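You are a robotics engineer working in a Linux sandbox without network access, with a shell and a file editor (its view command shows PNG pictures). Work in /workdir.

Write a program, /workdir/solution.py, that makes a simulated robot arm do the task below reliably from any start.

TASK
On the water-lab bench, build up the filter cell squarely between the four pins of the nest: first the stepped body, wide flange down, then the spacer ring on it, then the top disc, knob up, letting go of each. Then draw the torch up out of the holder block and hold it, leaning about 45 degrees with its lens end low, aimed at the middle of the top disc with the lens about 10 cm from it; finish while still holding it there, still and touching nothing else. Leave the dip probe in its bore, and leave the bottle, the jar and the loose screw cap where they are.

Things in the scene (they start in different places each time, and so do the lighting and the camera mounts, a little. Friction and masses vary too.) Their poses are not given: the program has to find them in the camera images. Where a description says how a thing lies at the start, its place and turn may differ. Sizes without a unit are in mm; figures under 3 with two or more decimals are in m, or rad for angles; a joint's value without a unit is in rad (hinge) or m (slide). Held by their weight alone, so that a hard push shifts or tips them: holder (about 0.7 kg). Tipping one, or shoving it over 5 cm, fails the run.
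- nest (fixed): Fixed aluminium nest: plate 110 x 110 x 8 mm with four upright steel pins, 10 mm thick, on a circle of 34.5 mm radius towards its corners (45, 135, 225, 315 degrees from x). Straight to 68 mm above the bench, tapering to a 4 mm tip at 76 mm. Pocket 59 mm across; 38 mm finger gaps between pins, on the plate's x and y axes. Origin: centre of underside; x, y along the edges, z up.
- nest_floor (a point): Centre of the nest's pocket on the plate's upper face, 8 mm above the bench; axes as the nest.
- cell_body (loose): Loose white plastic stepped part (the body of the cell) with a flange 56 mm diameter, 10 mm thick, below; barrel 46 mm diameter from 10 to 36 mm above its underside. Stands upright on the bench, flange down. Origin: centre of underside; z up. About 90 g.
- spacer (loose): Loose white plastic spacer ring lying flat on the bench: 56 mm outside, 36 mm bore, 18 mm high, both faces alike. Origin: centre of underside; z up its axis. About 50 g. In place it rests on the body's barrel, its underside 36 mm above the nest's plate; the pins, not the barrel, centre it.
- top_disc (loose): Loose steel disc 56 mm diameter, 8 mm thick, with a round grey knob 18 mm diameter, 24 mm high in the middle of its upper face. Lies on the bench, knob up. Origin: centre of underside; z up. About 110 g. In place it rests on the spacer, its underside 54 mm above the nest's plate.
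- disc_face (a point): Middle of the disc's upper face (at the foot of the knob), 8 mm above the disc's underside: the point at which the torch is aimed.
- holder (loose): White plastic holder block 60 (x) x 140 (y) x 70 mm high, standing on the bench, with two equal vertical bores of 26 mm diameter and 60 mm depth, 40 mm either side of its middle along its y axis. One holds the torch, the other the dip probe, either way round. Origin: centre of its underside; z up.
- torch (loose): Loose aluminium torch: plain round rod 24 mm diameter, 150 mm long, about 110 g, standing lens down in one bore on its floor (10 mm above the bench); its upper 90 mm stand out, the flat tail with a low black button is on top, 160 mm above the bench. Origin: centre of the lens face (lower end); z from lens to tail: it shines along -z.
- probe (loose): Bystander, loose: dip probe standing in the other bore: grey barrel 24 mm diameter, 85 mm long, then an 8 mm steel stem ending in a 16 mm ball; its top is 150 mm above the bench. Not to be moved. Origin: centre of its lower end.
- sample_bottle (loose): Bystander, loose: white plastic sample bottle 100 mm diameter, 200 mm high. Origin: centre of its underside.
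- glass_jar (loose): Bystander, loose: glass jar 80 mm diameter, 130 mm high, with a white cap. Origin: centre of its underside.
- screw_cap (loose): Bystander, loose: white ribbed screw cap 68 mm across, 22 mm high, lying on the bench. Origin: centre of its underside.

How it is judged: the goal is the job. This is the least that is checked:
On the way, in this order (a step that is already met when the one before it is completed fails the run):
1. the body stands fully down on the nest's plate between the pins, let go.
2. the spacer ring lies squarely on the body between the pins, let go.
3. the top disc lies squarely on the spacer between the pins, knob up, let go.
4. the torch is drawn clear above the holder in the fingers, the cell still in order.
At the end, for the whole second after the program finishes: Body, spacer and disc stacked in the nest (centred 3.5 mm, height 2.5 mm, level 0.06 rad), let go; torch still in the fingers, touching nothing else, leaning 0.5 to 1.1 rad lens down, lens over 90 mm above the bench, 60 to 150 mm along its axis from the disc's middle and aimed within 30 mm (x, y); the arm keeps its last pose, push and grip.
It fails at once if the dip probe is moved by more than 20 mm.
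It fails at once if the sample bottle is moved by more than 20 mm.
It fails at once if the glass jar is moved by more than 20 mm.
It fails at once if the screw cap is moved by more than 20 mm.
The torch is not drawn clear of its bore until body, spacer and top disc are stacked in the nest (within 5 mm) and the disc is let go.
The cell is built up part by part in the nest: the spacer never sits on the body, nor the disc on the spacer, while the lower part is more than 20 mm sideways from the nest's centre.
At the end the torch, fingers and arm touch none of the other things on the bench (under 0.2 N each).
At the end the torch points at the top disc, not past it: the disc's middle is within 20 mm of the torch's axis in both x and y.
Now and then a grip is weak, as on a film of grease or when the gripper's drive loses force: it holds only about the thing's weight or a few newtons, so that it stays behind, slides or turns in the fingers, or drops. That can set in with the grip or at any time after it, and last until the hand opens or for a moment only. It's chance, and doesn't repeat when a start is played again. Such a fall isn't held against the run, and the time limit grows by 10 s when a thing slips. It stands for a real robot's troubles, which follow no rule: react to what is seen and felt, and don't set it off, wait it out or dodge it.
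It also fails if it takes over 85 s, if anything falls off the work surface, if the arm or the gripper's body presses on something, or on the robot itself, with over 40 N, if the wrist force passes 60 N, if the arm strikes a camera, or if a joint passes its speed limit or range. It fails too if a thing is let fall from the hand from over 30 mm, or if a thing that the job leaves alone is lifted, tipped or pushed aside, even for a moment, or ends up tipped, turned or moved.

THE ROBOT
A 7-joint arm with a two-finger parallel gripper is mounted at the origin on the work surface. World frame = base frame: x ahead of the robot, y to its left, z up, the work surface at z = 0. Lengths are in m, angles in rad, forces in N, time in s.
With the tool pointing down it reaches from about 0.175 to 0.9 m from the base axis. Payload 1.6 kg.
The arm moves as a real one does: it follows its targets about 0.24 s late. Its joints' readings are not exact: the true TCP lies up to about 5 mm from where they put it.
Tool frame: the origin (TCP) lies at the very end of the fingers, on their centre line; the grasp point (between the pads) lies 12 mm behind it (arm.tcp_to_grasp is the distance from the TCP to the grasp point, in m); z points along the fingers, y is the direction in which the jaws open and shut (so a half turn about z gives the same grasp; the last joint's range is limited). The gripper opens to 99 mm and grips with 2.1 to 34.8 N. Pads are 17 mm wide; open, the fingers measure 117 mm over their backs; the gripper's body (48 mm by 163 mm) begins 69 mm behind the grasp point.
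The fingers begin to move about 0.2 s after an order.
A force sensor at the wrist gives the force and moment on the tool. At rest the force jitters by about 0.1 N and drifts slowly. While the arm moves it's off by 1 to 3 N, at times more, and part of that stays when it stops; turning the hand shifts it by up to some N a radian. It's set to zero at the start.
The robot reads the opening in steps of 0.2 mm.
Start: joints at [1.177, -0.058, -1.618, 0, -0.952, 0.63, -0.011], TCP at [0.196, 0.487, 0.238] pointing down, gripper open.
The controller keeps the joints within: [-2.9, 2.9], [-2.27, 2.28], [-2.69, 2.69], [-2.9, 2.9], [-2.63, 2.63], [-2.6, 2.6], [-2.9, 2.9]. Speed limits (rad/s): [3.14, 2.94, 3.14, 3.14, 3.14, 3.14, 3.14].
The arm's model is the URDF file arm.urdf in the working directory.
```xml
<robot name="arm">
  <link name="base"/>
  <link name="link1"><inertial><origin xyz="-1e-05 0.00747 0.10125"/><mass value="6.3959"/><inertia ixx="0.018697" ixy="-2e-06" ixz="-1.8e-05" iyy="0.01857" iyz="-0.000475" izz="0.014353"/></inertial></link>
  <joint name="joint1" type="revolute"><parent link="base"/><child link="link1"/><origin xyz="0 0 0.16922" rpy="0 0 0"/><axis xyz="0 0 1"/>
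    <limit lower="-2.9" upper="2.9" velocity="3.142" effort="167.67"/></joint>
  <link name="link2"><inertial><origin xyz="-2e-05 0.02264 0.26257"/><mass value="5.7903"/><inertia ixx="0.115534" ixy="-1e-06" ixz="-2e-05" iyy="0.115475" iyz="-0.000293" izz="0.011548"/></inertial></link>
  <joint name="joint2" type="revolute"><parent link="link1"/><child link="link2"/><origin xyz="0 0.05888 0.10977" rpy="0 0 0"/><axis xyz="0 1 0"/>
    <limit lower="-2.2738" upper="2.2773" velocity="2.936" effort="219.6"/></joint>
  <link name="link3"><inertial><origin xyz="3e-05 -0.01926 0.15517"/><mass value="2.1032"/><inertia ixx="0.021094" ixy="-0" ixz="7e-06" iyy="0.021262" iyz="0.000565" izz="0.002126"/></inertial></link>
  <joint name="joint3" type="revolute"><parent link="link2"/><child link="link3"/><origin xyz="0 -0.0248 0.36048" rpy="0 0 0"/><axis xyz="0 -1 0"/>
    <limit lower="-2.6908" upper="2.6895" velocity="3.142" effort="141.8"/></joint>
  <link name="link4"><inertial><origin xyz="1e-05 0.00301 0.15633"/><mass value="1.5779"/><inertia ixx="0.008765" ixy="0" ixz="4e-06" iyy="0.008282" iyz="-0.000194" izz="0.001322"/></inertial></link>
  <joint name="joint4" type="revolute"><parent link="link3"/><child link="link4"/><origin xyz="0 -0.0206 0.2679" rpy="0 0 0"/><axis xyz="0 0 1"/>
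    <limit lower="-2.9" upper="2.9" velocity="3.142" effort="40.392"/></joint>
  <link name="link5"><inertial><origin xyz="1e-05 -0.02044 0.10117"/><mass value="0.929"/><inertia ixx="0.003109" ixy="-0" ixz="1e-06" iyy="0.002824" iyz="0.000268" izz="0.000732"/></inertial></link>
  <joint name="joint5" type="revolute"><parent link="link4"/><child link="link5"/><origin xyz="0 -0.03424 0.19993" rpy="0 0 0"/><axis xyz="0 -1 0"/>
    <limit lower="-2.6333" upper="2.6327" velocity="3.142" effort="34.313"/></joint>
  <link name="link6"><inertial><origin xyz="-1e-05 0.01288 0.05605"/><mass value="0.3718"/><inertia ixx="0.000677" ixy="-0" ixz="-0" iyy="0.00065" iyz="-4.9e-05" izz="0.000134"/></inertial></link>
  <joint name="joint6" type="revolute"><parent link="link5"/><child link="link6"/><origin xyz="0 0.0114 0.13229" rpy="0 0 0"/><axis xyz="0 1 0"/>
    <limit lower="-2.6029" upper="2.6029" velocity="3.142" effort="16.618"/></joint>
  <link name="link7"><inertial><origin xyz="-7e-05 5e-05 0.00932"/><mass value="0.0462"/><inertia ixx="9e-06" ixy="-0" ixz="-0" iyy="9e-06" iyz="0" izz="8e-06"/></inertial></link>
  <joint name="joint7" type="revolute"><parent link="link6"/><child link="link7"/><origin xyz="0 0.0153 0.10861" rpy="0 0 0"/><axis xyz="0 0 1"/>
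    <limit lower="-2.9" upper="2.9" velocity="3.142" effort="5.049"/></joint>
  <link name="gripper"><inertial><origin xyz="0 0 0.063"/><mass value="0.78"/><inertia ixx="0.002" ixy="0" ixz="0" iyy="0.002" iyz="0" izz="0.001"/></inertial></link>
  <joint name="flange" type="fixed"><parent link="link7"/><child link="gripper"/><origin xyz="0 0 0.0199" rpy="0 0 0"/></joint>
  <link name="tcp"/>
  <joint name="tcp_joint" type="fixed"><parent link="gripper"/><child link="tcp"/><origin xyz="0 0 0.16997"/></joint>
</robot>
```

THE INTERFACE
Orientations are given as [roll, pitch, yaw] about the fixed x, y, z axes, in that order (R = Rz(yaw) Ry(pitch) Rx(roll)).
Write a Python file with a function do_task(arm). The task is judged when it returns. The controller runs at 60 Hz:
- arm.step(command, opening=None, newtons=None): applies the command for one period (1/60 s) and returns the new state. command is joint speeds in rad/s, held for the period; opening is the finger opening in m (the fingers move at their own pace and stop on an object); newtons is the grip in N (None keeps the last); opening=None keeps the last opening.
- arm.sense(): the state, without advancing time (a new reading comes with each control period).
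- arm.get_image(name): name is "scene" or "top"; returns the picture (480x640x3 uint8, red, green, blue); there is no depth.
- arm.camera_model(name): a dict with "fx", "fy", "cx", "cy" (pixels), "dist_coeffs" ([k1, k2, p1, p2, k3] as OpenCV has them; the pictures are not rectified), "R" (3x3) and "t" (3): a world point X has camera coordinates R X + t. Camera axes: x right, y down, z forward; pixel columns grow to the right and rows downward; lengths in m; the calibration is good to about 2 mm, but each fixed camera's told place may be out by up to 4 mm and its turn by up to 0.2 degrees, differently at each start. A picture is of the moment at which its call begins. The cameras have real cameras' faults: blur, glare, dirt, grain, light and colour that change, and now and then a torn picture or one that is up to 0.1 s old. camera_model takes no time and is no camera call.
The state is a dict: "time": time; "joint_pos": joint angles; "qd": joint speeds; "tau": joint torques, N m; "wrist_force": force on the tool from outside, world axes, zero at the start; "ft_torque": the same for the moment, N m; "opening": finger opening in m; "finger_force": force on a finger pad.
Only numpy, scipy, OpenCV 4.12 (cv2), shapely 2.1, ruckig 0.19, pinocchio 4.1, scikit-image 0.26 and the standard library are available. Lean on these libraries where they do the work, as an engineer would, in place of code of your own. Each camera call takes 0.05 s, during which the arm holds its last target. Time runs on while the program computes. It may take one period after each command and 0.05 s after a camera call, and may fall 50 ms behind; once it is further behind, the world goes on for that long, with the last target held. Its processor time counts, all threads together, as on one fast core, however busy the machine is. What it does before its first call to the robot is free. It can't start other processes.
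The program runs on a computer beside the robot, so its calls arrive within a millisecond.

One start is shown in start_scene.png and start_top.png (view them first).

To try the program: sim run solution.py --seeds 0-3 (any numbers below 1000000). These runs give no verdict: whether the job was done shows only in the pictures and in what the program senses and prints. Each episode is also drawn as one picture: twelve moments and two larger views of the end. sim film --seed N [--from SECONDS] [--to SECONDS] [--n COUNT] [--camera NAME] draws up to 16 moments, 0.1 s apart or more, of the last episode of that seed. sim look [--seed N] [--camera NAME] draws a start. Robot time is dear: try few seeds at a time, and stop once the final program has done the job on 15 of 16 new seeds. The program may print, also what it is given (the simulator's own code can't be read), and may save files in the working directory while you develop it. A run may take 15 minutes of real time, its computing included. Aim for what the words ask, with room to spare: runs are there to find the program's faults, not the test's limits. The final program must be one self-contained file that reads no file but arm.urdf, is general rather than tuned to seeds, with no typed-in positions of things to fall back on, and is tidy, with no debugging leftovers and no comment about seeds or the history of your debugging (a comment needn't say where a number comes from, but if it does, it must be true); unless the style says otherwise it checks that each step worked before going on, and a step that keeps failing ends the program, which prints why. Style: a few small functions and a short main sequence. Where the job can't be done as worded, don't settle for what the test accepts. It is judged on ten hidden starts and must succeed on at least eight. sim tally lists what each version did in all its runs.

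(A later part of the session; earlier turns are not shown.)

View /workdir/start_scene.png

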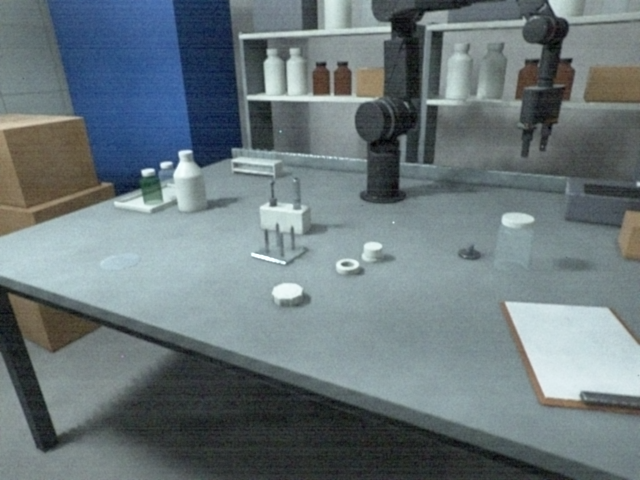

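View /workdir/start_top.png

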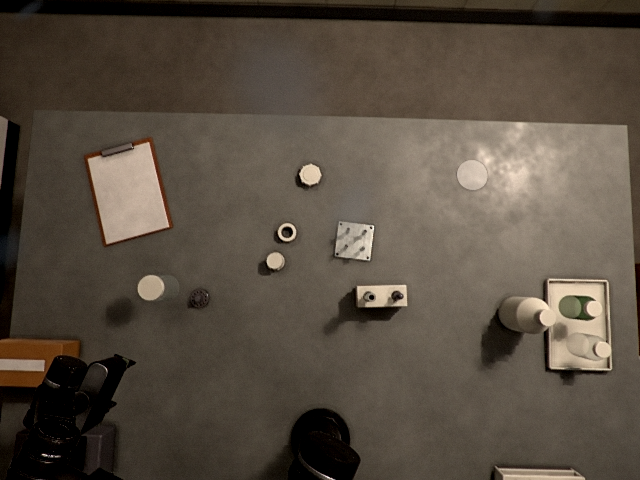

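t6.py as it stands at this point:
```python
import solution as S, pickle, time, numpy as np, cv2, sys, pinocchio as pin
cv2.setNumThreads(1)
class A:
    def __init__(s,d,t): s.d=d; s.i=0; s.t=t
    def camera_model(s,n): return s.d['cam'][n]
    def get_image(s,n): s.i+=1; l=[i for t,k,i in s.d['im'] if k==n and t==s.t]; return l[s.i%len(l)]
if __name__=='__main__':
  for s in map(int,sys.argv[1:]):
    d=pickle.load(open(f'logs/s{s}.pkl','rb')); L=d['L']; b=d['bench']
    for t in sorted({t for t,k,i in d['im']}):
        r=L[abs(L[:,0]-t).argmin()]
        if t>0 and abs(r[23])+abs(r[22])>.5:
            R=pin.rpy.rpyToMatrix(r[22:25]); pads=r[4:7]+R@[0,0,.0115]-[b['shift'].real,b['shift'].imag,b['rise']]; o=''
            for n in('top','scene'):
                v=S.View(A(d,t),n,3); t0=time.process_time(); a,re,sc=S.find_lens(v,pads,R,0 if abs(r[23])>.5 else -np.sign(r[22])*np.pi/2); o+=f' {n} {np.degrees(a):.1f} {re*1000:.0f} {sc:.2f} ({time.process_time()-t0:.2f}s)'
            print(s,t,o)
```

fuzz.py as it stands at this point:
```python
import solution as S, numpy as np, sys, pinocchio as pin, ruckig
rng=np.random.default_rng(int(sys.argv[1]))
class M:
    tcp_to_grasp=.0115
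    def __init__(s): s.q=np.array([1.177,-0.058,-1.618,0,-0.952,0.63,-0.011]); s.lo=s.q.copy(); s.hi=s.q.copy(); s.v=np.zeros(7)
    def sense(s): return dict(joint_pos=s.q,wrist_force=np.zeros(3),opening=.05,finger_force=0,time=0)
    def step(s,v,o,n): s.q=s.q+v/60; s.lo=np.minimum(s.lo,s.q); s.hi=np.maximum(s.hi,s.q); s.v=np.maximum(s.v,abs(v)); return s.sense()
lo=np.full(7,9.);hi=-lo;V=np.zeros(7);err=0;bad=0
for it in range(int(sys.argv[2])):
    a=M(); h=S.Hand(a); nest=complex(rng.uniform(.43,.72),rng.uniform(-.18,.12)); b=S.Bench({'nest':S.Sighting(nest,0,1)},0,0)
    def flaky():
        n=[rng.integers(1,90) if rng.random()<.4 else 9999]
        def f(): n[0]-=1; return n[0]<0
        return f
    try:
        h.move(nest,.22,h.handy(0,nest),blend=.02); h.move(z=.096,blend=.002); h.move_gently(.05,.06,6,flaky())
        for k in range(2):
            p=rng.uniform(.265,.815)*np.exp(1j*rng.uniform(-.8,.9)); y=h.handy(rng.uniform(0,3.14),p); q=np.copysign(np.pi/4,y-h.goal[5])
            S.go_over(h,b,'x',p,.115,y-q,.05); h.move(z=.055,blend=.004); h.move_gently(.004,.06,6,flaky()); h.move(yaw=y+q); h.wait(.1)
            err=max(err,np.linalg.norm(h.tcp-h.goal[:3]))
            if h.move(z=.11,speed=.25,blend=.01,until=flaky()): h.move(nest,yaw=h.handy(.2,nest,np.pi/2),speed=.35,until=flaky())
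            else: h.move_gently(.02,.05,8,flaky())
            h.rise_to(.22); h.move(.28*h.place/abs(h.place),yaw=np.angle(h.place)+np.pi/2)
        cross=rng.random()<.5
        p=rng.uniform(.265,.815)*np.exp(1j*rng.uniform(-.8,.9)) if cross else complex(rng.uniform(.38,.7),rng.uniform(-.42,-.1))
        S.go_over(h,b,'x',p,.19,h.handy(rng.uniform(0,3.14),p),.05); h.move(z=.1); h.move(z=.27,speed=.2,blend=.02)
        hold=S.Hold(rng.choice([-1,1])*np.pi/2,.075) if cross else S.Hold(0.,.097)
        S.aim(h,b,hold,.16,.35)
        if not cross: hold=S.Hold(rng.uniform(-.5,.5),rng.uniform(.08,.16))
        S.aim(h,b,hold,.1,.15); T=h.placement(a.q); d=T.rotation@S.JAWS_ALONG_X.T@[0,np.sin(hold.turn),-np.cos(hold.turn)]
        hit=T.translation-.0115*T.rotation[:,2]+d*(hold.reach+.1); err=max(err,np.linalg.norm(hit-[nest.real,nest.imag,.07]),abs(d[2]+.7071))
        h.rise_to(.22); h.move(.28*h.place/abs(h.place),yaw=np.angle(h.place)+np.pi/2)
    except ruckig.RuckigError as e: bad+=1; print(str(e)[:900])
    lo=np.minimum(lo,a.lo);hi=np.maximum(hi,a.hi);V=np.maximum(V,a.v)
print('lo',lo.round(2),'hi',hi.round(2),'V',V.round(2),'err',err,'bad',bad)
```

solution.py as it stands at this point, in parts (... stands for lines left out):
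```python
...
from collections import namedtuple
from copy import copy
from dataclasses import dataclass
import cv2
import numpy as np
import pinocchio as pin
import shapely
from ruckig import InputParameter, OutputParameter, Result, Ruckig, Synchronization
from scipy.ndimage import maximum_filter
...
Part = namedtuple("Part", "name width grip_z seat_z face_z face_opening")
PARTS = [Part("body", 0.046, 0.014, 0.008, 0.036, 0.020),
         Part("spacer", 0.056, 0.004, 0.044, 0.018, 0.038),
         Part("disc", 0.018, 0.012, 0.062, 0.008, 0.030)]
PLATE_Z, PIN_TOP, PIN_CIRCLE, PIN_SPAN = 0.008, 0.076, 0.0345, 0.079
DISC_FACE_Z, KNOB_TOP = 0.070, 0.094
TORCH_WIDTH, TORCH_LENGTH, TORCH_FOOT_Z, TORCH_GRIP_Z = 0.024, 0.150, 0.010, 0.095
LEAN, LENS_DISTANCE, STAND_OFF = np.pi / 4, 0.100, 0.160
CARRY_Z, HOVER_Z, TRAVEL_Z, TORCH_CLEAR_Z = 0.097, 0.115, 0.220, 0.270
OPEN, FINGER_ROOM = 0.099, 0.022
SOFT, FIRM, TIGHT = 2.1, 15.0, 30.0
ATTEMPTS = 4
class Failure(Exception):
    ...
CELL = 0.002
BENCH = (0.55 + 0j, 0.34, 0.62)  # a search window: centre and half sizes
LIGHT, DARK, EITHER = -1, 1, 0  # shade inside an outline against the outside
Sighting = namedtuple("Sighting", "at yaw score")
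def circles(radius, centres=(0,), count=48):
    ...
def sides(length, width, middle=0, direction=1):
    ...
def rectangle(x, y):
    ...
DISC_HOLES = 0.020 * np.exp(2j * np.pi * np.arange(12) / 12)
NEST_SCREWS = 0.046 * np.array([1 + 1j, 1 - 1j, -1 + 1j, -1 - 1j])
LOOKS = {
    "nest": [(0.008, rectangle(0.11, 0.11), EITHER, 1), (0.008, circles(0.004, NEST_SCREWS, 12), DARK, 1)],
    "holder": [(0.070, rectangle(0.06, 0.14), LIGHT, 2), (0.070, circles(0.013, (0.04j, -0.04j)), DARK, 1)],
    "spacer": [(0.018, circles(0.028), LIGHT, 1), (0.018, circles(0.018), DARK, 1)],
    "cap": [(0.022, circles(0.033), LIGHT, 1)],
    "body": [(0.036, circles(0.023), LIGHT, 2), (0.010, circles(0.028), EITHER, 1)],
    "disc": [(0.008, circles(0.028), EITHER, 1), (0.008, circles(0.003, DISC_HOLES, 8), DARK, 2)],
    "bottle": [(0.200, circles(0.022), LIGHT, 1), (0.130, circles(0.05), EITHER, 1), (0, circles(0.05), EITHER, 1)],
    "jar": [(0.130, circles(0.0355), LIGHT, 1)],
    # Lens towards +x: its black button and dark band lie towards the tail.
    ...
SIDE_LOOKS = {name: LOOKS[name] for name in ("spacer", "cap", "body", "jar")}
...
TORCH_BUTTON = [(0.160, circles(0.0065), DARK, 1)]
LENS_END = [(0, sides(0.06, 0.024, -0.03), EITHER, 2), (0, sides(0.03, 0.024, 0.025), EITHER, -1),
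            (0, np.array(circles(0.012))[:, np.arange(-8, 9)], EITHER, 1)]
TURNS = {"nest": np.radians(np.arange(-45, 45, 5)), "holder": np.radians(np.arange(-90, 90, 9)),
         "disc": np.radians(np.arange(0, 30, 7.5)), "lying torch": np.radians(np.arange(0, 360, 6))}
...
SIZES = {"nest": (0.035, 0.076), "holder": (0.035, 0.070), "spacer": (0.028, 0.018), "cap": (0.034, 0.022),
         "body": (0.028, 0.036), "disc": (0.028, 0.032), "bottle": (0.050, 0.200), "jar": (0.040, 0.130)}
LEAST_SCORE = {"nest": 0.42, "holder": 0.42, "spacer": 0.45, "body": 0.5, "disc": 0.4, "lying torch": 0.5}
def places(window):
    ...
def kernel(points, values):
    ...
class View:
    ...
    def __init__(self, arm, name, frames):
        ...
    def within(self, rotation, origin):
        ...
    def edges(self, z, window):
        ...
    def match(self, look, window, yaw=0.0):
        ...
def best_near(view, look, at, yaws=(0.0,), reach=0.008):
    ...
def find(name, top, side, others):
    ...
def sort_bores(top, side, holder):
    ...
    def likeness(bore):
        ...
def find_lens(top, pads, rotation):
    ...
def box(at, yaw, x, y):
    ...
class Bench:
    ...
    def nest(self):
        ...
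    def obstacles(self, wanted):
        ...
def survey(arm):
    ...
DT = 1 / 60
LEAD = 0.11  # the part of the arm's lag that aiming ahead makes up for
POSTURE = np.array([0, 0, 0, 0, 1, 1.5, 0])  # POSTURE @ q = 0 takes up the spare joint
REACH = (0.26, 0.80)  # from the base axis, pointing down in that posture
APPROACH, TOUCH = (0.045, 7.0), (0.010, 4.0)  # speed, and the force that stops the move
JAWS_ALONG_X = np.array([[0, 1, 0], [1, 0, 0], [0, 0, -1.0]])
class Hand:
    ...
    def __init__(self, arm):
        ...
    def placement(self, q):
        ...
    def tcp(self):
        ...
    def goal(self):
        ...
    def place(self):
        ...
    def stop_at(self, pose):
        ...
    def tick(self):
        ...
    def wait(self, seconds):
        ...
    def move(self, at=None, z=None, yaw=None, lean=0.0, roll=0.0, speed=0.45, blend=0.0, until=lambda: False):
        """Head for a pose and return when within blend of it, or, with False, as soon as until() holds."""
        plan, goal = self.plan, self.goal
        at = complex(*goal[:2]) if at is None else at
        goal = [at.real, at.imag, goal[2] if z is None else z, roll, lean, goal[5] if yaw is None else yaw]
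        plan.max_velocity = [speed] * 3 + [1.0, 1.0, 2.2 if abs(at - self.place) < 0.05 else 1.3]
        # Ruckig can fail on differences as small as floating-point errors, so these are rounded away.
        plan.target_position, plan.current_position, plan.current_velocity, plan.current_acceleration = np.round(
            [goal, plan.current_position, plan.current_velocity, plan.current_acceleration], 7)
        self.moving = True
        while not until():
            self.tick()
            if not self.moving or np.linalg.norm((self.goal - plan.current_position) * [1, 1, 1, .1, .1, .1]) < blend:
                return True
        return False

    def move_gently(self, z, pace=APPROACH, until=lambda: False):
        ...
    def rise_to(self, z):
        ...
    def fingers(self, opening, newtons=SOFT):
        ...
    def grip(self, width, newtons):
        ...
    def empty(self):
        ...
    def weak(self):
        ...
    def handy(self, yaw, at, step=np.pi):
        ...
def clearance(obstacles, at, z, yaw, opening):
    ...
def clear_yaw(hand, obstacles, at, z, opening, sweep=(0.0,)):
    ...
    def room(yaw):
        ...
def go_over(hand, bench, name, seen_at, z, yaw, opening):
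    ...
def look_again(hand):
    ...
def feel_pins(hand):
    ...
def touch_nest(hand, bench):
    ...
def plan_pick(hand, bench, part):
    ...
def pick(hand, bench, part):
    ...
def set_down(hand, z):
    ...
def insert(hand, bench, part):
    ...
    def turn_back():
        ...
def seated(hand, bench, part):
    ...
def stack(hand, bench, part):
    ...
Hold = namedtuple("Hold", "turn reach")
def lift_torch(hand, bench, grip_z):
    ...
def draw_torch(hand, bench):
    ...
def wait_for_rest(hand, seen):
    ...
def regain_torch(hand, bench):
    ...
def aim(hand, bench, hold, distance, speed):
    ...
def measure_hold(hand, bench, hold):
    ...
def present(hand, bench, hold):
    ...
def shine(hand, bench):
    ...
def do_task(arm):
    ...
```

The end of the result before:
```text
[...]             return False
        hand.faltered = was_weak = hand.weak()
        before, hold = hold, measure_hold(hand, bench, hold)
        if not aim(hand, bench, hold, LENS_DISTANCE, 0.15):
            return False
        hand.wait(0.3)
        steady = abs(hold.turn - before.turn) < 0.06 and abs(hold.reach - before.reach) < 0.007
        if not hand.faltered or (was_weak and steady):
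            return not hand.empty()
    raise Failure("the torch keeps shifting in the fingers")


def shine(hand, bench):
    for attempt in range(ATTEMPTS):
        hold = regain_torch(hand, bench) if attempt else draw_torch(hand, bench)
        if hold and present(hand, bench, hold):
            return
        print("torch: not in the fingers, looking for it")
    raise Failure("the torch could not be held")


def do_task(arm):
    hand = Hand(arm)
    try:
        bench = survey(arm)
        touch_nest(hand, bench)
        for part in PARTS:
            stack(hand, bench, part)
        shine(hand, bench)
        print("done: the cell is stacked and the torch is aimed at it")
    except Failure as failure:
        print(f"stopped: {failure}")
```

```bash
cd /workdir; python3 - <<'E'
import pickle,numpy as np
L=pickle.load(open('logs/s110.pkl','rb'))['L']; v=np.diff(L[:,15:22],axis=0)/np.diff(L[:,0])[:,None]
for i in np.where(abs(v).max(1)>2.4)[0][::6]: print(round(L[i,0],2),v[i].round(1),L[i,1:4].round(3),L[i,22:25].round(2))
print(L[:,15:22].min(0).round(2),L[:,15:22].max(0).round(2))
E
sed -i 's/h.move_gently(.05,.06,6,flaky())/h.move_gently(.05,S.APPROACH,flaky())/; s/h.move_gently(.004,.06,6,flaky())/h.move_gently(.004,S.APPROACH,flaky())/; s/h.move_gently(.02,.05,8,flaky())/h.move_gently(.02,S.APPROACH,flaky())/; s/\.815/.805/g' fuzz.py
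for i in 2 5 6 7; do OMP_NUM_THREADS=1 python3 fuzz.py $i 150 & done; wait; awk 'length>120{print FILENAME": "FNR}' solution.py; python3 -m pyflakes solution.py 2>&1 | head; wc -l solution.py
```

```text
67.08 [ 1.1 -0.5 -0.6 -0.8  0.3 -0.2  2.4] [ 0.496 -0.121  0.263] [0.   0.32 2.4 ]
67.18 [ 1.2 -0.2 -0.4 -1.   0.2 -0.1  2.5] [ 0.504 -0.095  0.261] [0.   0.4  2.27]
67.28 [ 1.3  0.1 -0.2 -1.1 -0.   0.   2.6] [ 0.511 -0.069  0.259] [0.   0.48 2.14]
67.38 [ 1.3  0.5  0.2 -1.1 -0.2  0.2  2.6] [ 0.519 -0.043  0.256] [0.   0.55 2.01]
67.48 [ 1.2  1.   0.6 -0.9 -0.5  0.3  2.5] [ 0.527 -0.017  0.254] [0.   0.63 1.88]
[-0.5  -0.39 -1.91 -0.7  -1.1   0.45 -2.62] [ 1.18  0.42 -1.46  0.   -0.67  0.73  0.5 ]
lo [-0.82 -1.04 -2.6  -0.96 -1.46  0.43 -2.67] hi [ 1.18  1.12 -0.27  0.74 -0.65  0.97  2.67] V [2.22 2.25 2.33 1.48 1.13 0.75 2.67] err 6.807068460012999e-06 bad 0
670 solution.py
Traceback (most recent call last):
  File "/workdir/fuzz.py", line 19, in <module>
    S.go_over(h,b,'x',p,.115,y-q,.05); h.move(z=.055,blend=.004); h.move_gently(.004,S.APPROACH,flaky()); h.move(yaw=y+q); h.wait(.1)
    ~~~~~~~~~^^^^^^^^^^^^^^^^^^^^^^^^
  File "/workdir/solution.py", line 388, in go_over
    raise Failure(f"the {name} is out of reach")
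solution.Failure: the x is out of reach
Traceback (most recent call last):
  File "/workdir/fuzz.py", line 19, in <module>
    S.go_over(h,b,'x',p,.115,y-q,.05); h.move(z=.055,blend=.004); h.move_gently(.004,S.APPROACH,flaky()); h.move(yaw=y+q); h.wait(.1)
    ~~~~~~~~~^^^^^^^^^^^^^^^^^^^^^^^^
  File "/workdir/solution.py", line 388, in go_over
    raise Failure(f"the {name} is out of reach")
solution.Failure: the x is out of reach
Traceback (most recent call last):
  File "/workdir/fuzz.py", line 19, in <module>
    S.go_over(h,b,'x',p,.115,y-q,.05); h.move(z=.055,blend=.004); h.move_gently(.004,S.APPROACH,flaky()); h.move(yaw=y+q); h.wait(.1)
    ~~~~~~~~~^^^^^^^^^^^^^^^^^^^^^^^^
  File "/workdir/solution.py", line 388, in go_over
    raise Failure(f"the {name} is out of reach")
solution.Failure: the x is out of reach
```

```bash
cd /workdir; sed -i 's/2.2 if abs(at - self.place) < 0.05 else 1.3/2.2 if abs(at - self.place) < 0.05 else 1.1/' solution.py; sed -i 's/\.805/.799/g' fuzz.py
for i in 2 5 6 7; do OMP_NUM_THREADS=1 python3 fuzz.py $i 150 & done; wait; md5sum solution.py; sim run solution.py --seeds 200-203 | tee final.txt
```

```text
lo [-0.83 -1.07 -2.6  -0.97 -1.37  0.43 -2.73] hi [ 1.2   1.02 -0.18  0.74 -0.64  0.91  2.64] V [2.24 2.2  2.47 1.47 1.   0.66 2.67] err 6.807068460012999e-06 bad 0
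lo [-0.82 -1.04 -2.6  -0.96 -1.46  0.43 -2.67] hi [ 1.18  1.12 -0.27  0.74 -0.65  0.97  2.67] V [2.22 2.25 2.33 1.48 0.95 0.64 2.67] err 6.807068460012999e-06 bad 0
lo [-0.84 -1.04 -2.6  -0.98 -2.11  0.43 -2.7 ] hi [ 1.18  2.13  2.46  1.18 -0.65  1.41  2.66] V [2.11 2.49 2.67 1.91 0.97 0.65 2.67] err 6.807068460012999e-06 bad 0
lo [-0.83 -1.   -2.6  -0.99 -1.35  0.43 -2.73] hi [ 1.22  0.94 -0.48  0.74 -0.65  0.9   2.68] V [2.26 2.32 2.67 1.62 0.89 0.6  2.67] err 6.807068459901977e-06 bad 0
e9fd89b4e76593b19aa36e11a2b618a9  solution.py
seed 200: ran (58.99 s, 1.51 s of it while the program computed)
  peaks (forces smoothed over 0.04 s; joint_speed as a share of its limit): {'wrist_N': 8.91, 'joint_speed': 0.7}
  printed:
    nest felt 6.9 mm from where it was seen
    body: upper face felt +0.0 mm from its proper height
    spacer: upper face felt +0.0 mm from its proper height
    disc: upper face felt +0.1 mm from its proper height
    torch: lens seen 94 mm from the pads, turned +0.0 degrees
    done: the cell is stacked and the torch is aimed at it
seed 201: ran (57.47 s, 1.6 s of it while the program computed)
  peaks (forces smoothed over 0.04 s; joint_speed as a share of its limit): {'wrist_N': 8.72, 'joint_speed': 0.7}
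  printed:
    nest felt 3.8 mm from where it was seen
    body: upper face felt -0.1 mm from its proper height
    spacer: upper face felt -0.1 mm from its proper height
    disc: upper face felt -0.1 mm from its proper height
    torch: lens seen 98 mm from the pads, turned +1.5 degrees
    done: the cell is stacked and the torch is aimed at it
seed 202: ran (56.23 s, 1.62 s of it while the program computed)
  peaks (forces smoothed over 0.04 s; joint_speed as a share of its limit): {'wrist_N': 11.65, 'joint_speed': 0.7}
  printed:
    nest felt 1.2 mm from where it was seen
    body: upper face felt -0.2 mm from its proper height
    spacer: upper face felt -0.0 mm from its proper height
    disc: upper face felt -0.1 mm from its proper height
    torch: lens seen 96 mm from the pads, turned -3.0 degrees
    done: the cell is stacked and the torch is aimed at it
seed 203: ran (65.67 s, 1.58 s of it while the program computed)
  peaks (forces smoothed over 0.04 s; joint_speed as a share of its limit): {'wrist_N': 8.99, 'joint_speed': 0.7}
  printed:
    nest felt 6.9 mm from where it was seen
    body: not in the nest, looking for it
    body: upper face felt -0.2 mm from its proper height
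    spacer: upper face felt -0.1 mm from its proper height
    disc: upper face felt -0.2 mm from its proper height
    torch: lens seen 98 mm from the pads, turned +0.0 degrees
    done: the cell is stacked and the torch is aimed at it
seed 200 drawn, picture: /workdir/pics/film_75_200.png
seed 201 drawn, picture: /workdir/pics/film_75_201.png
seed 202 drawn, picture: /workdir/pics/film_75_202.png
seed 203 drawn, picture: /workdir/pics/film_75_203.png
4 run
```

```bash
cd /workdir; python3 - <<'E'
s=open('fuzz.py').read()
s=s.replace("s.q=s.q+v/60;","s.q=s.q+v/60; chk(s);").replace("class M:","""import traceback
def chk(s):
    if s.q[2]>-.3 and not hasattr(s,'said'):
        s.said=1; print('near straight',[(f.name,f.lineno) for f in traceback.extract_stack()[:2]],'nest',np.round(nest,2),'pose',np.round(h.plan.current_position,2),'goal',h.goal.round(2),globals().get('hold'))
class M:""")
open('fuzz2.py','w').write(s)
E
for i in 2 5 6 7; do OMP_NUM_THREADS=1 python3 fuzz2.py $i 150 & done; wait
cat > ends.py <<'E'
import cv2,numpy as np,glob,sys
r=[]
for s in sys.argv[1:]:
    f=sorted(glob.glob(f'pics/film_*_{s}.png'))[-1]; im=cv2.imread(f)[675:]
    t=cv2.resize(np.hstack([im[110:330,100:540],im[70:290,720:1160]]),None,fx=1.05,fy=1.05); cv2.putText(t,s,(5,22),0,.7,(0,255,255),2); r.append(t)
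cv2.imwrite('pics/ends.png',np.vstack([np.hstack(r[i:i+2]) for i in range(0,len(r),2)]))
E
python3 ends.py 200 201 202 203
```

View /workdir/pics/ends.png

```text
near straight [('<module>', 34), ('aim', 617)] nest (0.68+0.03j) pose [0.62 0.2  0.25 0.44 0.79 1.88] goal [0.62 0.2  0.25 0.5  0.79 1.88] Hold(turn=-0.49690089753210165, reach=0.15992503423524657)
lo [-0.82 -1.04 -2.6  -0.96 -1.46  0.43 -2.67] hi [ 1.18  1.12 -0.27  0.74 -0.65  0.97  2.67] V [2.22 2.25 2.33 1.48 0.95 0.64 2.67] err 6.807068460012999e-06 bad 0
near straight [('<module>', 34), ('aim', 617)] nest (0.71+0.06j) pose [0.65 0.21 0.23 0.34 0.79 1.91] goal [0.65 0.2  0.23 0.48 0.79 1.91] Hold(turn=-0.4837671159878776, reach=0.13405866783742426)
near straight [('<module>', 32), ('aim', 617)] nest (0.71+0.1j) pose [0.68 0.36 0.26 0.11 0.   2.05] goal [0.64 0.26 0.23 0.79 0.   0.4 ] Hold(turn=np.float64(-1.5707963267948966), reach=0.075)
near straight [('<module>', 34), ('aim', 617)] nest (0.7-0.07j) pose [0.67 0.1  0.24 0.38 0.79 1.73] goal [0.67 0.1  0.24 0.43 0.79 1.73] Hold(turn=-0.43200845295548485, reach=0.14928670952624934)
lo [-0.84 -1.04 -2.6  -0.98 -2.11  0.43 -2.7 ] hi [ 1.18  2.13  2.46  1.18 -0.65  1.41  2.66] V [2.11 2.49 2.67 1.91 0.97 0.65 2.67] err 6.807068460012999e-06 bad 0
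lo [-0.83 -1.   -2.6  -0.99 -1.35  0.43 -2.73] hi [ 1.22  0.94 -0.48  0.74 -0.65  0.9   2.68] V [2.26 2.32 2.67 1.62 0.89 0.6  2.67] err 6.807068459901977e-06 bad 0
near straight [('<module>', 32), ('aim', 617)] nest (0.72+0.06j) pose [0.72 0.15 0.26 0.23 0.   1.54] goal [0.66 0.22 0.23 0.79 0.   0.34] Hold(turn=np.float64(-1.5707963267948966), reach=0.075)
lo [-0.83 -1.07 -2.6  -0.97 -1.37  0.43 -2.73] hi [ 1.2   1.02 -0.18  0.74 -0.64  0.91  2.64] V [2.24 2.2  2.47 1.47 1.   0.66 2.67] err 6.807068460012999e-06 bad 0
```

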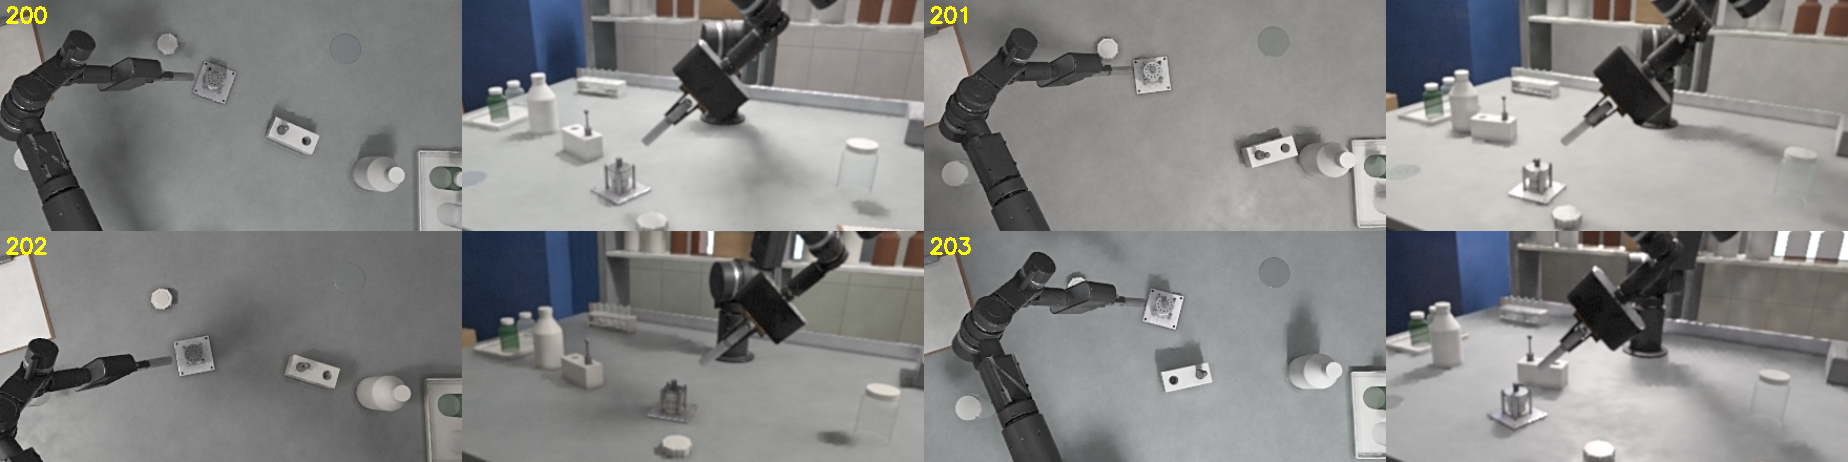

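```bash
cd /workdir; sim run solution.py --seeds 204-207 | tee -a final.txt | grep -v drawn; sim run solution.py --seeds 208-211 | tee -a final.txt | grep -v drawn; python3 ends.py 204 205 206 207 208 209 210 211
```

View /workdir/pics/ends.png

```text
seed 204: ran (65.43 s, 1.77 s of it while the program computed)
  peaks (forces smoothed over 0.04 s; joint_speed as a share of its limit): {'wrist_N': 12.01, 'joint_speed': 0.78}
  printed:
    nest felt 1.6 mm from where it was seen
    body: upper face felt -0.2 mm from its proper height
    spacer: upper face felt -0.1 mm from its proper height
    disc: not in the nest, looking for it
    disc: upper face felt -0.1 mm from its proper height
    torch: the grip is weak, lowering it to grip anew
    torch: lens seen 98 mm from the pads, turned -3.0 degrees
    done: the cell is stacked and the torch is aimed at it
seed 205: ran (56.72 s, 1.63 s of it while the program computed)
  peaks (forces smoothed over 0.04 s; joint_speed as a share of its limit): {'wrist_N': 8.96, 'joint_speed': 0.7}
  printed:
    nest felt 2.6 mm from where it was seen
    body: upper face felt -0.2 mm from its proper height
    spacer: upper face felt -0.2 mm from its proper height
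    disc: upper face felt -0.2 mm from its proper height
    torch: lens seen 96 mm from the pads, turned -1.5 degrees
    done: the cell is stacked and the torch is aimed at it
seed 206: ran (63.92 s, 1.7 s of it while the program computed)
  peaks (forces smoothed over 0.04 s; joint_speed as a share of its limit): {'wrist_N': 12.82, 'joint_speed': 0.78}
  printed:
    nest felt 5.7 mm from where it was seen
    body: upper face felt -0.2 mm from its proper height
    spacer: upper face felt -0.1 mm from its proper height
    disc: put back on the bench to grip it anew
    disc: upper face felt -0.1 mm from its proper height
    torch: the grip is weak, lowering it to grip anew
    torch: lens seen 96 mm from the pads, turned -1.5 degrees
    done: the cell is stacked and the torch is aimed at it
seed 207: ran (56.23 s, 1.68 s of it while the program computed)
  peaks (forces smoothed over 0.04 s; joint_speed as a share of its limit): {'wrist_N': 12.94, 'joint_speed': 0.7}
  printed:
    nest felt 6.1 mm from where it was seen
    body: upper face felt -0.0 mm from its proper height
    spacer: upper face felt -0.0 mm from its proper height
    disc: upper face felt +0.0 mm from its proper height
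    torch: lens seen 98 mm from the pads, turned +0.0 degrees
    done: the cell is stacked and the torch is aimed at it
4 run
seed 208: ran (57.79 s, 1.48 s of it while the program computed)
  peaks (forces smoothed over 0.04 s; joint_speed as a share of its limit): {'wrist_N': 9.07, 'joint_speed': 0.7}
  printed:
    nest felt 3.7 mm from where it was seen
    body: upper face felt -0.2 mm from its proper height
    spacer: upper face felt -0.1 mm from its proper height
    disc: upper face felt -0.1 mm from its proper height
    torch: lens seen 98 mm from the pads, turned -1.5 degrees
    done: the cell is stacked and the torch is aimed at it
seed 209: ran (64.59 s, 1.72 s of it while the program computed)
  peaks (forces smoothed over 0.04 s; joint_speed as a share of its limit): {'wrist_N': 10.72, 'joint_speed': 0.7}
  printed:
    nest felt 5.4 mm from where it was seen
    body: upper face felt +0.1 mm from its proper height
    spacer: upper face felt +0.1 mm from its proper height
    disc: not in the nest, looking for it
    disc: upper face felt +0.1 mm from its proper height
    torch: lens seen 96 mm from the pads, turned +1.5 degrees
    done: the cell is stacked and the torch is aimed at it
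seed 210: ran (59.77 s, 1.48 s of it while the program computed)
  peaks (forces smoothed over 0.04 s; joint_speed as a share of its limit): {'wrist_N': 9.38, 'joint_speed': 0.7}
  printed:
    nest felt 6.4 mm from where it was seen
    body: upper face felt -0.1 mm from its proper height
    spacer: upper face felt -0.0 mm from its proper height
    disc: upper face felt -0.0 mm from its proper height
    torch: lens seen 96 mm from the pads, turned +0.0 degrees
    done: the cell is stacked and the torch is aimed at it
seed 211: ran (59.14 s, 1.57 s of it while the program computed)
  peaks (forces smoothed over 0.04 s; joint_speed as a share of its limit): {'wrist_N': 11.89, 'joint_speed': 0.82}
  printed:
    nest felt 7.0 mm from where it was seen
    body: upper face felt -0.1 mm from its proper height
    spacer: upper face felt +0.0 mm from its proper height
    disc: upper face felt +0.0 mm from its proper height
    torch: lens seen 98 mm from the pads, turned -1.5 degrees
    done: the cell is stacked and the torch is aimed at it
4 run
```

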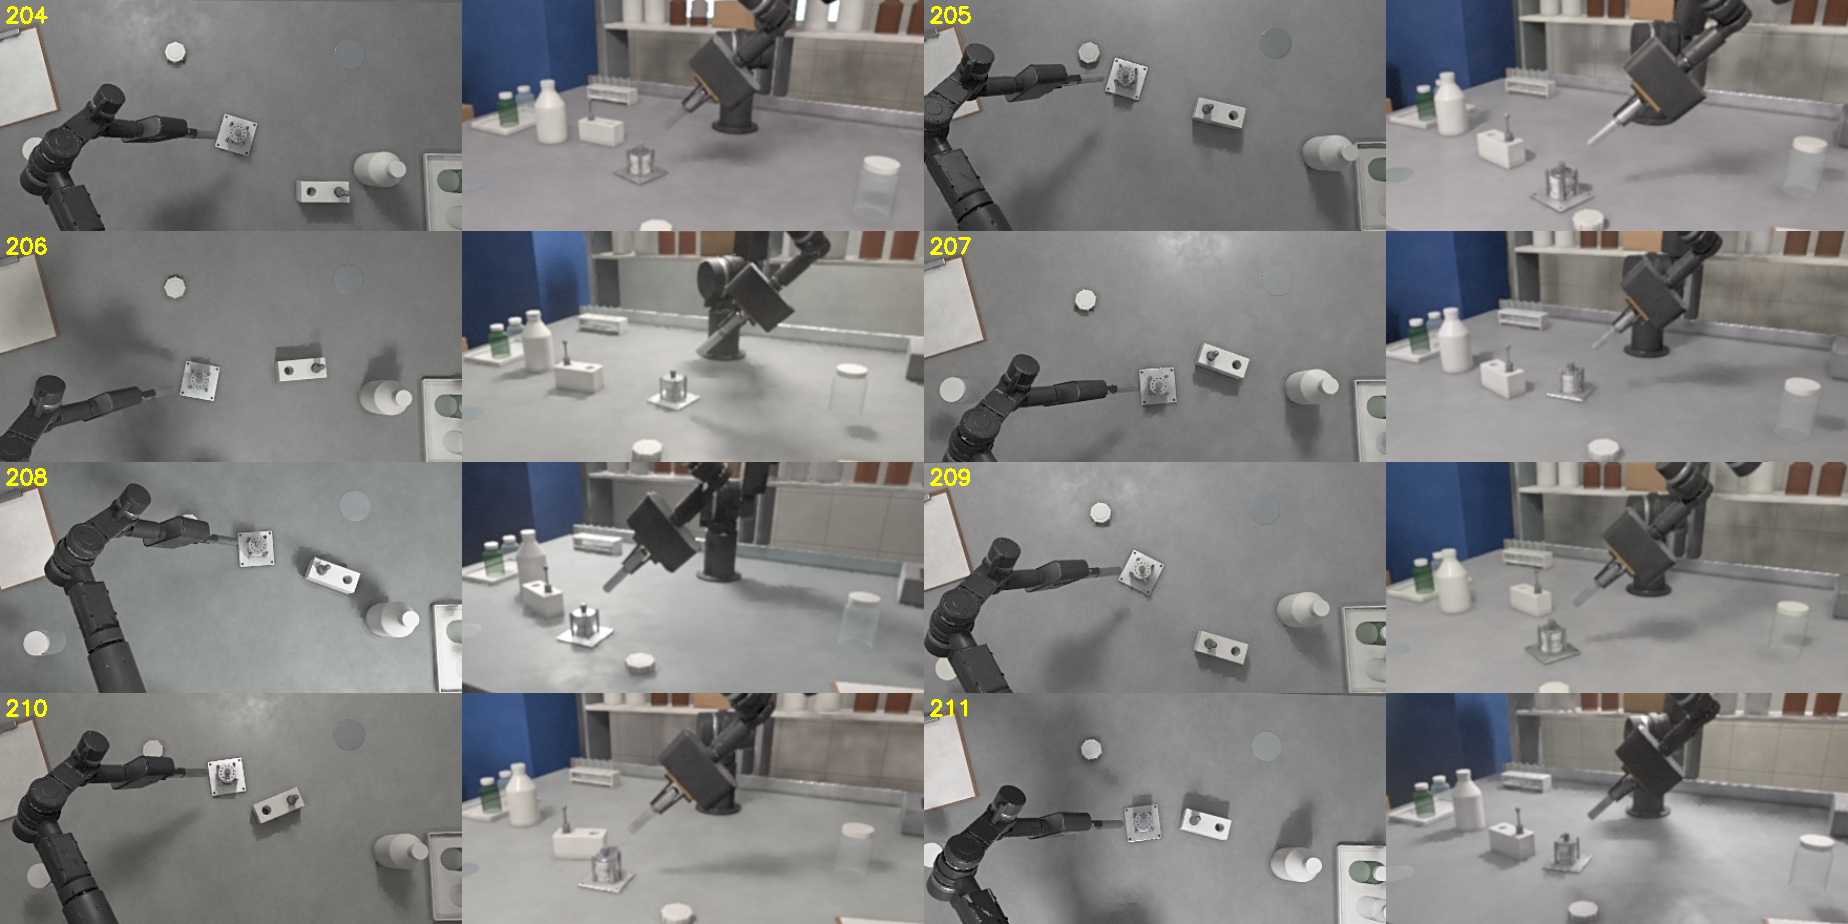

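```bash
cd /workdir; sim run solution.py --seeds 212-215 | tee -a final.txt | grep -v drawn; python3 ends.py 212 213 214 215; md5sum solution.py; sim tally | tail -25
```

View /workdir/pics/ends.png

```bash
cd /workdir; cat > t12.py <<'E'
from t6 import *
for s in (0,1,2,3,4,9,100,110,118,125):
    d=pickle.load(open(f'logs/s{s}.pkl','rb')); ts=sorted({t for t,k,i in d['im']}); o=f'{s}: '
    for n,cam in (('holder','top'),('bottle','top'),('cap','top'),('jar','scene')):
        at,yaw,_=d['bench']['seen'][n]; look=S.LOOKS[n][:1]; ys=yaw+np.radians(np.arange(-4,5,1)) if n=='holder' else [0.]
        a,b=(S.best_near(S.View(A(d,t),cam,3),look,at,ys,.02) for t in (ts[0],ts[-1]))
        o+=f'{n} {abs(a.at-b.at)*1e3:.1f}mm'+(f' {np.degrees(b.yaw-a.yaw):+.1f}deg' if n=='holder' else '')+f' ({b.score:.2f}) | '
    print(o)
E
OMP_NUM_THREADS=1 python3 t12.py; grep -n -i "seed\|debug\|open(" solution.py
```

```text
seed 212: ran (59.07 s, 1.55 s of it while the program computed)
  peaks (forces smoothed over 0.04 s; joint_speed as a share of its limit): {'wrist_N': 11.71, 'joint_speed': 0.7}
  printed:
    nest felt 4.6 mm from where it was seen
    body: upper face felt +0.0 mm from its proper height
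    spacer: upper face felt +0.0 mm from its proper height
    disc: upper face felt +0.0 mm from its proper height
    torch: the grip is weak, lowering it to grip anew
    torch: the grip is weak, lowering it to grip anew
    torch: lens seen 100 mm from the pads, turned -1.5 degrees
    done: the cell is stacked and the torch is aimed at it
seed 213: ran (56.88 s, 1.66 s of it while the program computed)
  peaks (forces smoothed over 0.04 s; joint_speed as a share of its limit): {'wrist_N': 11.82, 'joint_speed': 0.7}
  printed:
    nest felt 5.3 mm from where it was seen
    body: upper face felt -0.1 mm from its proper height
    spacer: upper face felt -0.1 mm from its proper height
    disc: upper face felt -0.1 mm from its proper height
    torch: lens seen 96 mm from the pads, turned +1.5 degrees
    done: the cell is stacked and the torch is aimed at it
seed 214: ran (56.38 s, 1.61 s of it while the program computed)
  peaks (forces smoothed over 0.04 s; joint_speed as a share of its limit): {'wrist_N': 12.38, 'joint_speed': 0.7}
  printed:
    nest felt 5.2 mm from where it was seen
    body: upper face felt -0.1 mm from its proper height
    spacer: upper face felt +0.0 mm from its proper height
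    disc: upper face felt -0.0 mm from its proper height
    torch: lens seen 96 mm from the pads, turned -1.5 degrees
    done: the cell is stacked and the torch is aimed at it
seed 215: ran (55.81 s, 1.68 s of it while the program computed)
  peaks (forces smoothed over 0.04 s; joint_speed as a share of its limit): {'wrist_N': 8.67, 'joint_speed': 0.7}
  printed:
    nest felt 4.8 mm from where it was seen
    body: upper face felt -0.1 mm from its proper height
    spacer: upper face felt -0.0 mm from its proper height
    disc: upper face felt -0.0 mm from its proper height
    torch: lens seen 98 mm from the pads, turned -1.5 degrees
    done: the cell is stacked and the torch is aimed at it
4 run
e9fd89b4e76593b19aa36e11a2b618a9  solution.py
version 1, cap.py: 4 runs, on seeds 0-3; peak wrist force 0 N, highest fall 0 mm, largest shift of a thing to be left alone 0 mm
version 2, cap.py: 48 runs, on seeds 4-19,100-131; peak wrist force 0 N, highest fall 0 mm, largest shift of a thing to be left alone 0 mm
version 3, exp1.py: 1 runs, on seeds 0; peak wrist force 19 N, highest fall 0 mm, largest shift of a thing to be left alone 0 mm
version 4, dev.py: 5 runs, on seeds 0-4; peak wrist force 18 N, highest fall 0 mm, largest shift of a thing to be left alone 2 mm
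version 5, dev.py: 4 runs, on seeds 5-8; peak wrist force 12 N, highest fall 109 mm, largest shift of a thing to be left alone 1 mm
version 6, dev.py: 4 runs, on seeds 5,9-11; peak wrist force 29 N, highest fall 131 mm, largest shift of a thing to be left alone 1 mm
version 7, dev.py: 4 runs, on seeds 100,110,118,125; peak wrist force 39 N, highest fall 0 mm, largest shift of a thing to be left alone 1 mm
version 8, dev.py: 1 runs, on seeds 110; peak wrist force 11 N, highest fall 0 mm, largest shift of a thing to be left alone 0 mm
version 9, solution.py as it stands: 16 runs, on seeds 200-215; peak wrist force 13 N, highest fall 0 mm, largest shift of a thing to be left alone 1 mm
```

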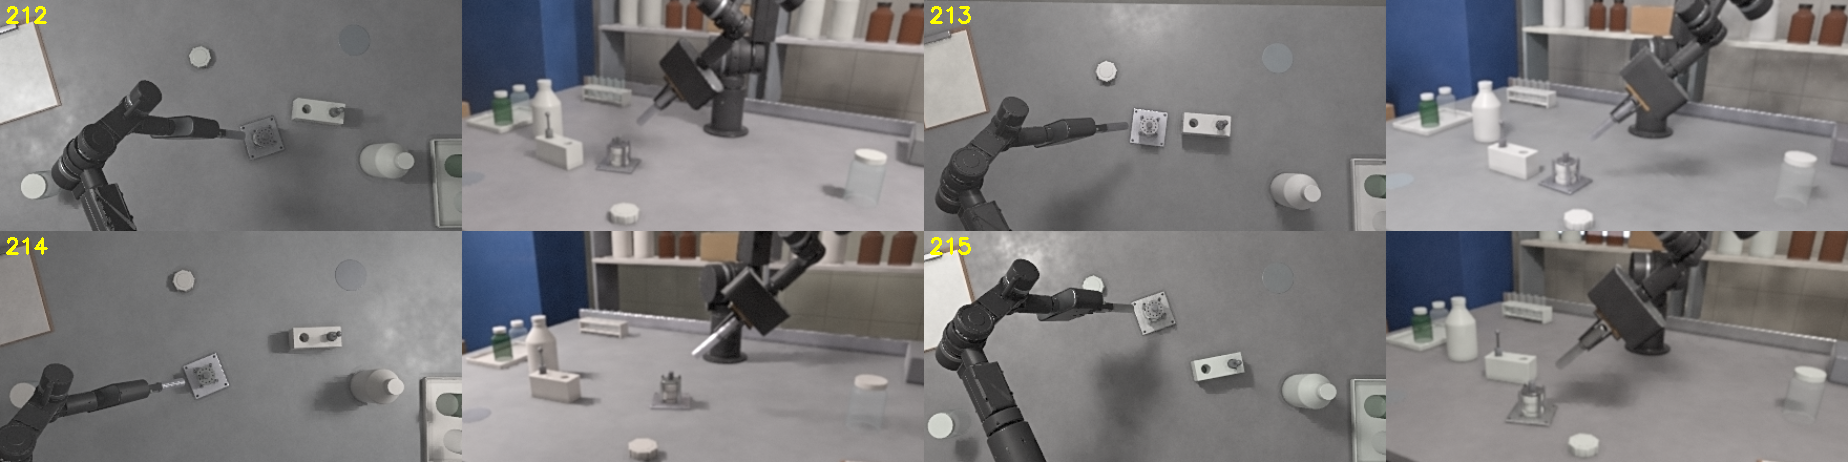

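```text
0: holder 0.2mm +0.3deg (0.95) | bottle 0.3mm (0.98) | cap 0.0mm (0.97) | jar 0.2mm (0.96) | 
1: holder 1.2mm -1.3deg (0.97) | bottle 0.1mm (0.92) | cap 0.0mm (0.95) | jar 0.2mm (0.98) | 
2: holder 0.9mm -0.6deg (0.93) | bottle 0.3mm (0.91) | cap 0.0mm (0.96) | jar 0.1mm (0.96) | 
3: holder 0.4mm -0.2deg (0.97) | bottle 0.0mm (0.83) | cap 0.1mm (0.96) | jar 0.2mm (0.91) | 
4: holder 3.6mm -1.5deg (0.98) | bottle 0.1mm (0.87) | cap 0.2mm (0.97) | jar 1.3mm (0.95) | 
9: holder 2.1mm +0.8deg (0.65) | bottle 0.3mm (0.63) | cap 0.1mm (0.89) | jar 0.2mm (0.96) | 
100: holder 2.3mm +0.2deg (0.87) | bottle 0.1mm (0.95) | cap 0.2mm (0.94) | jar 0.2mm (0.97) | 
110: holder 0.3mm -0.0deg (0.99) | bottle 0.1mm (0.90) | cap 0.2mm (0.96) | jar 0.1mm (0.83) | 
118: holder 3.5mm +0.1deg (0.79) | bottle 0.2mm (0.94) | cap 0.1mm (0.95) | jar 1.0mm (0.48) | 
125: holder 1.6mm -0.2deg (0.98) | bottle 0.0mm (0.96) | cap 0.1mm (0.96) | jar 0.2mm (0.98) |
```

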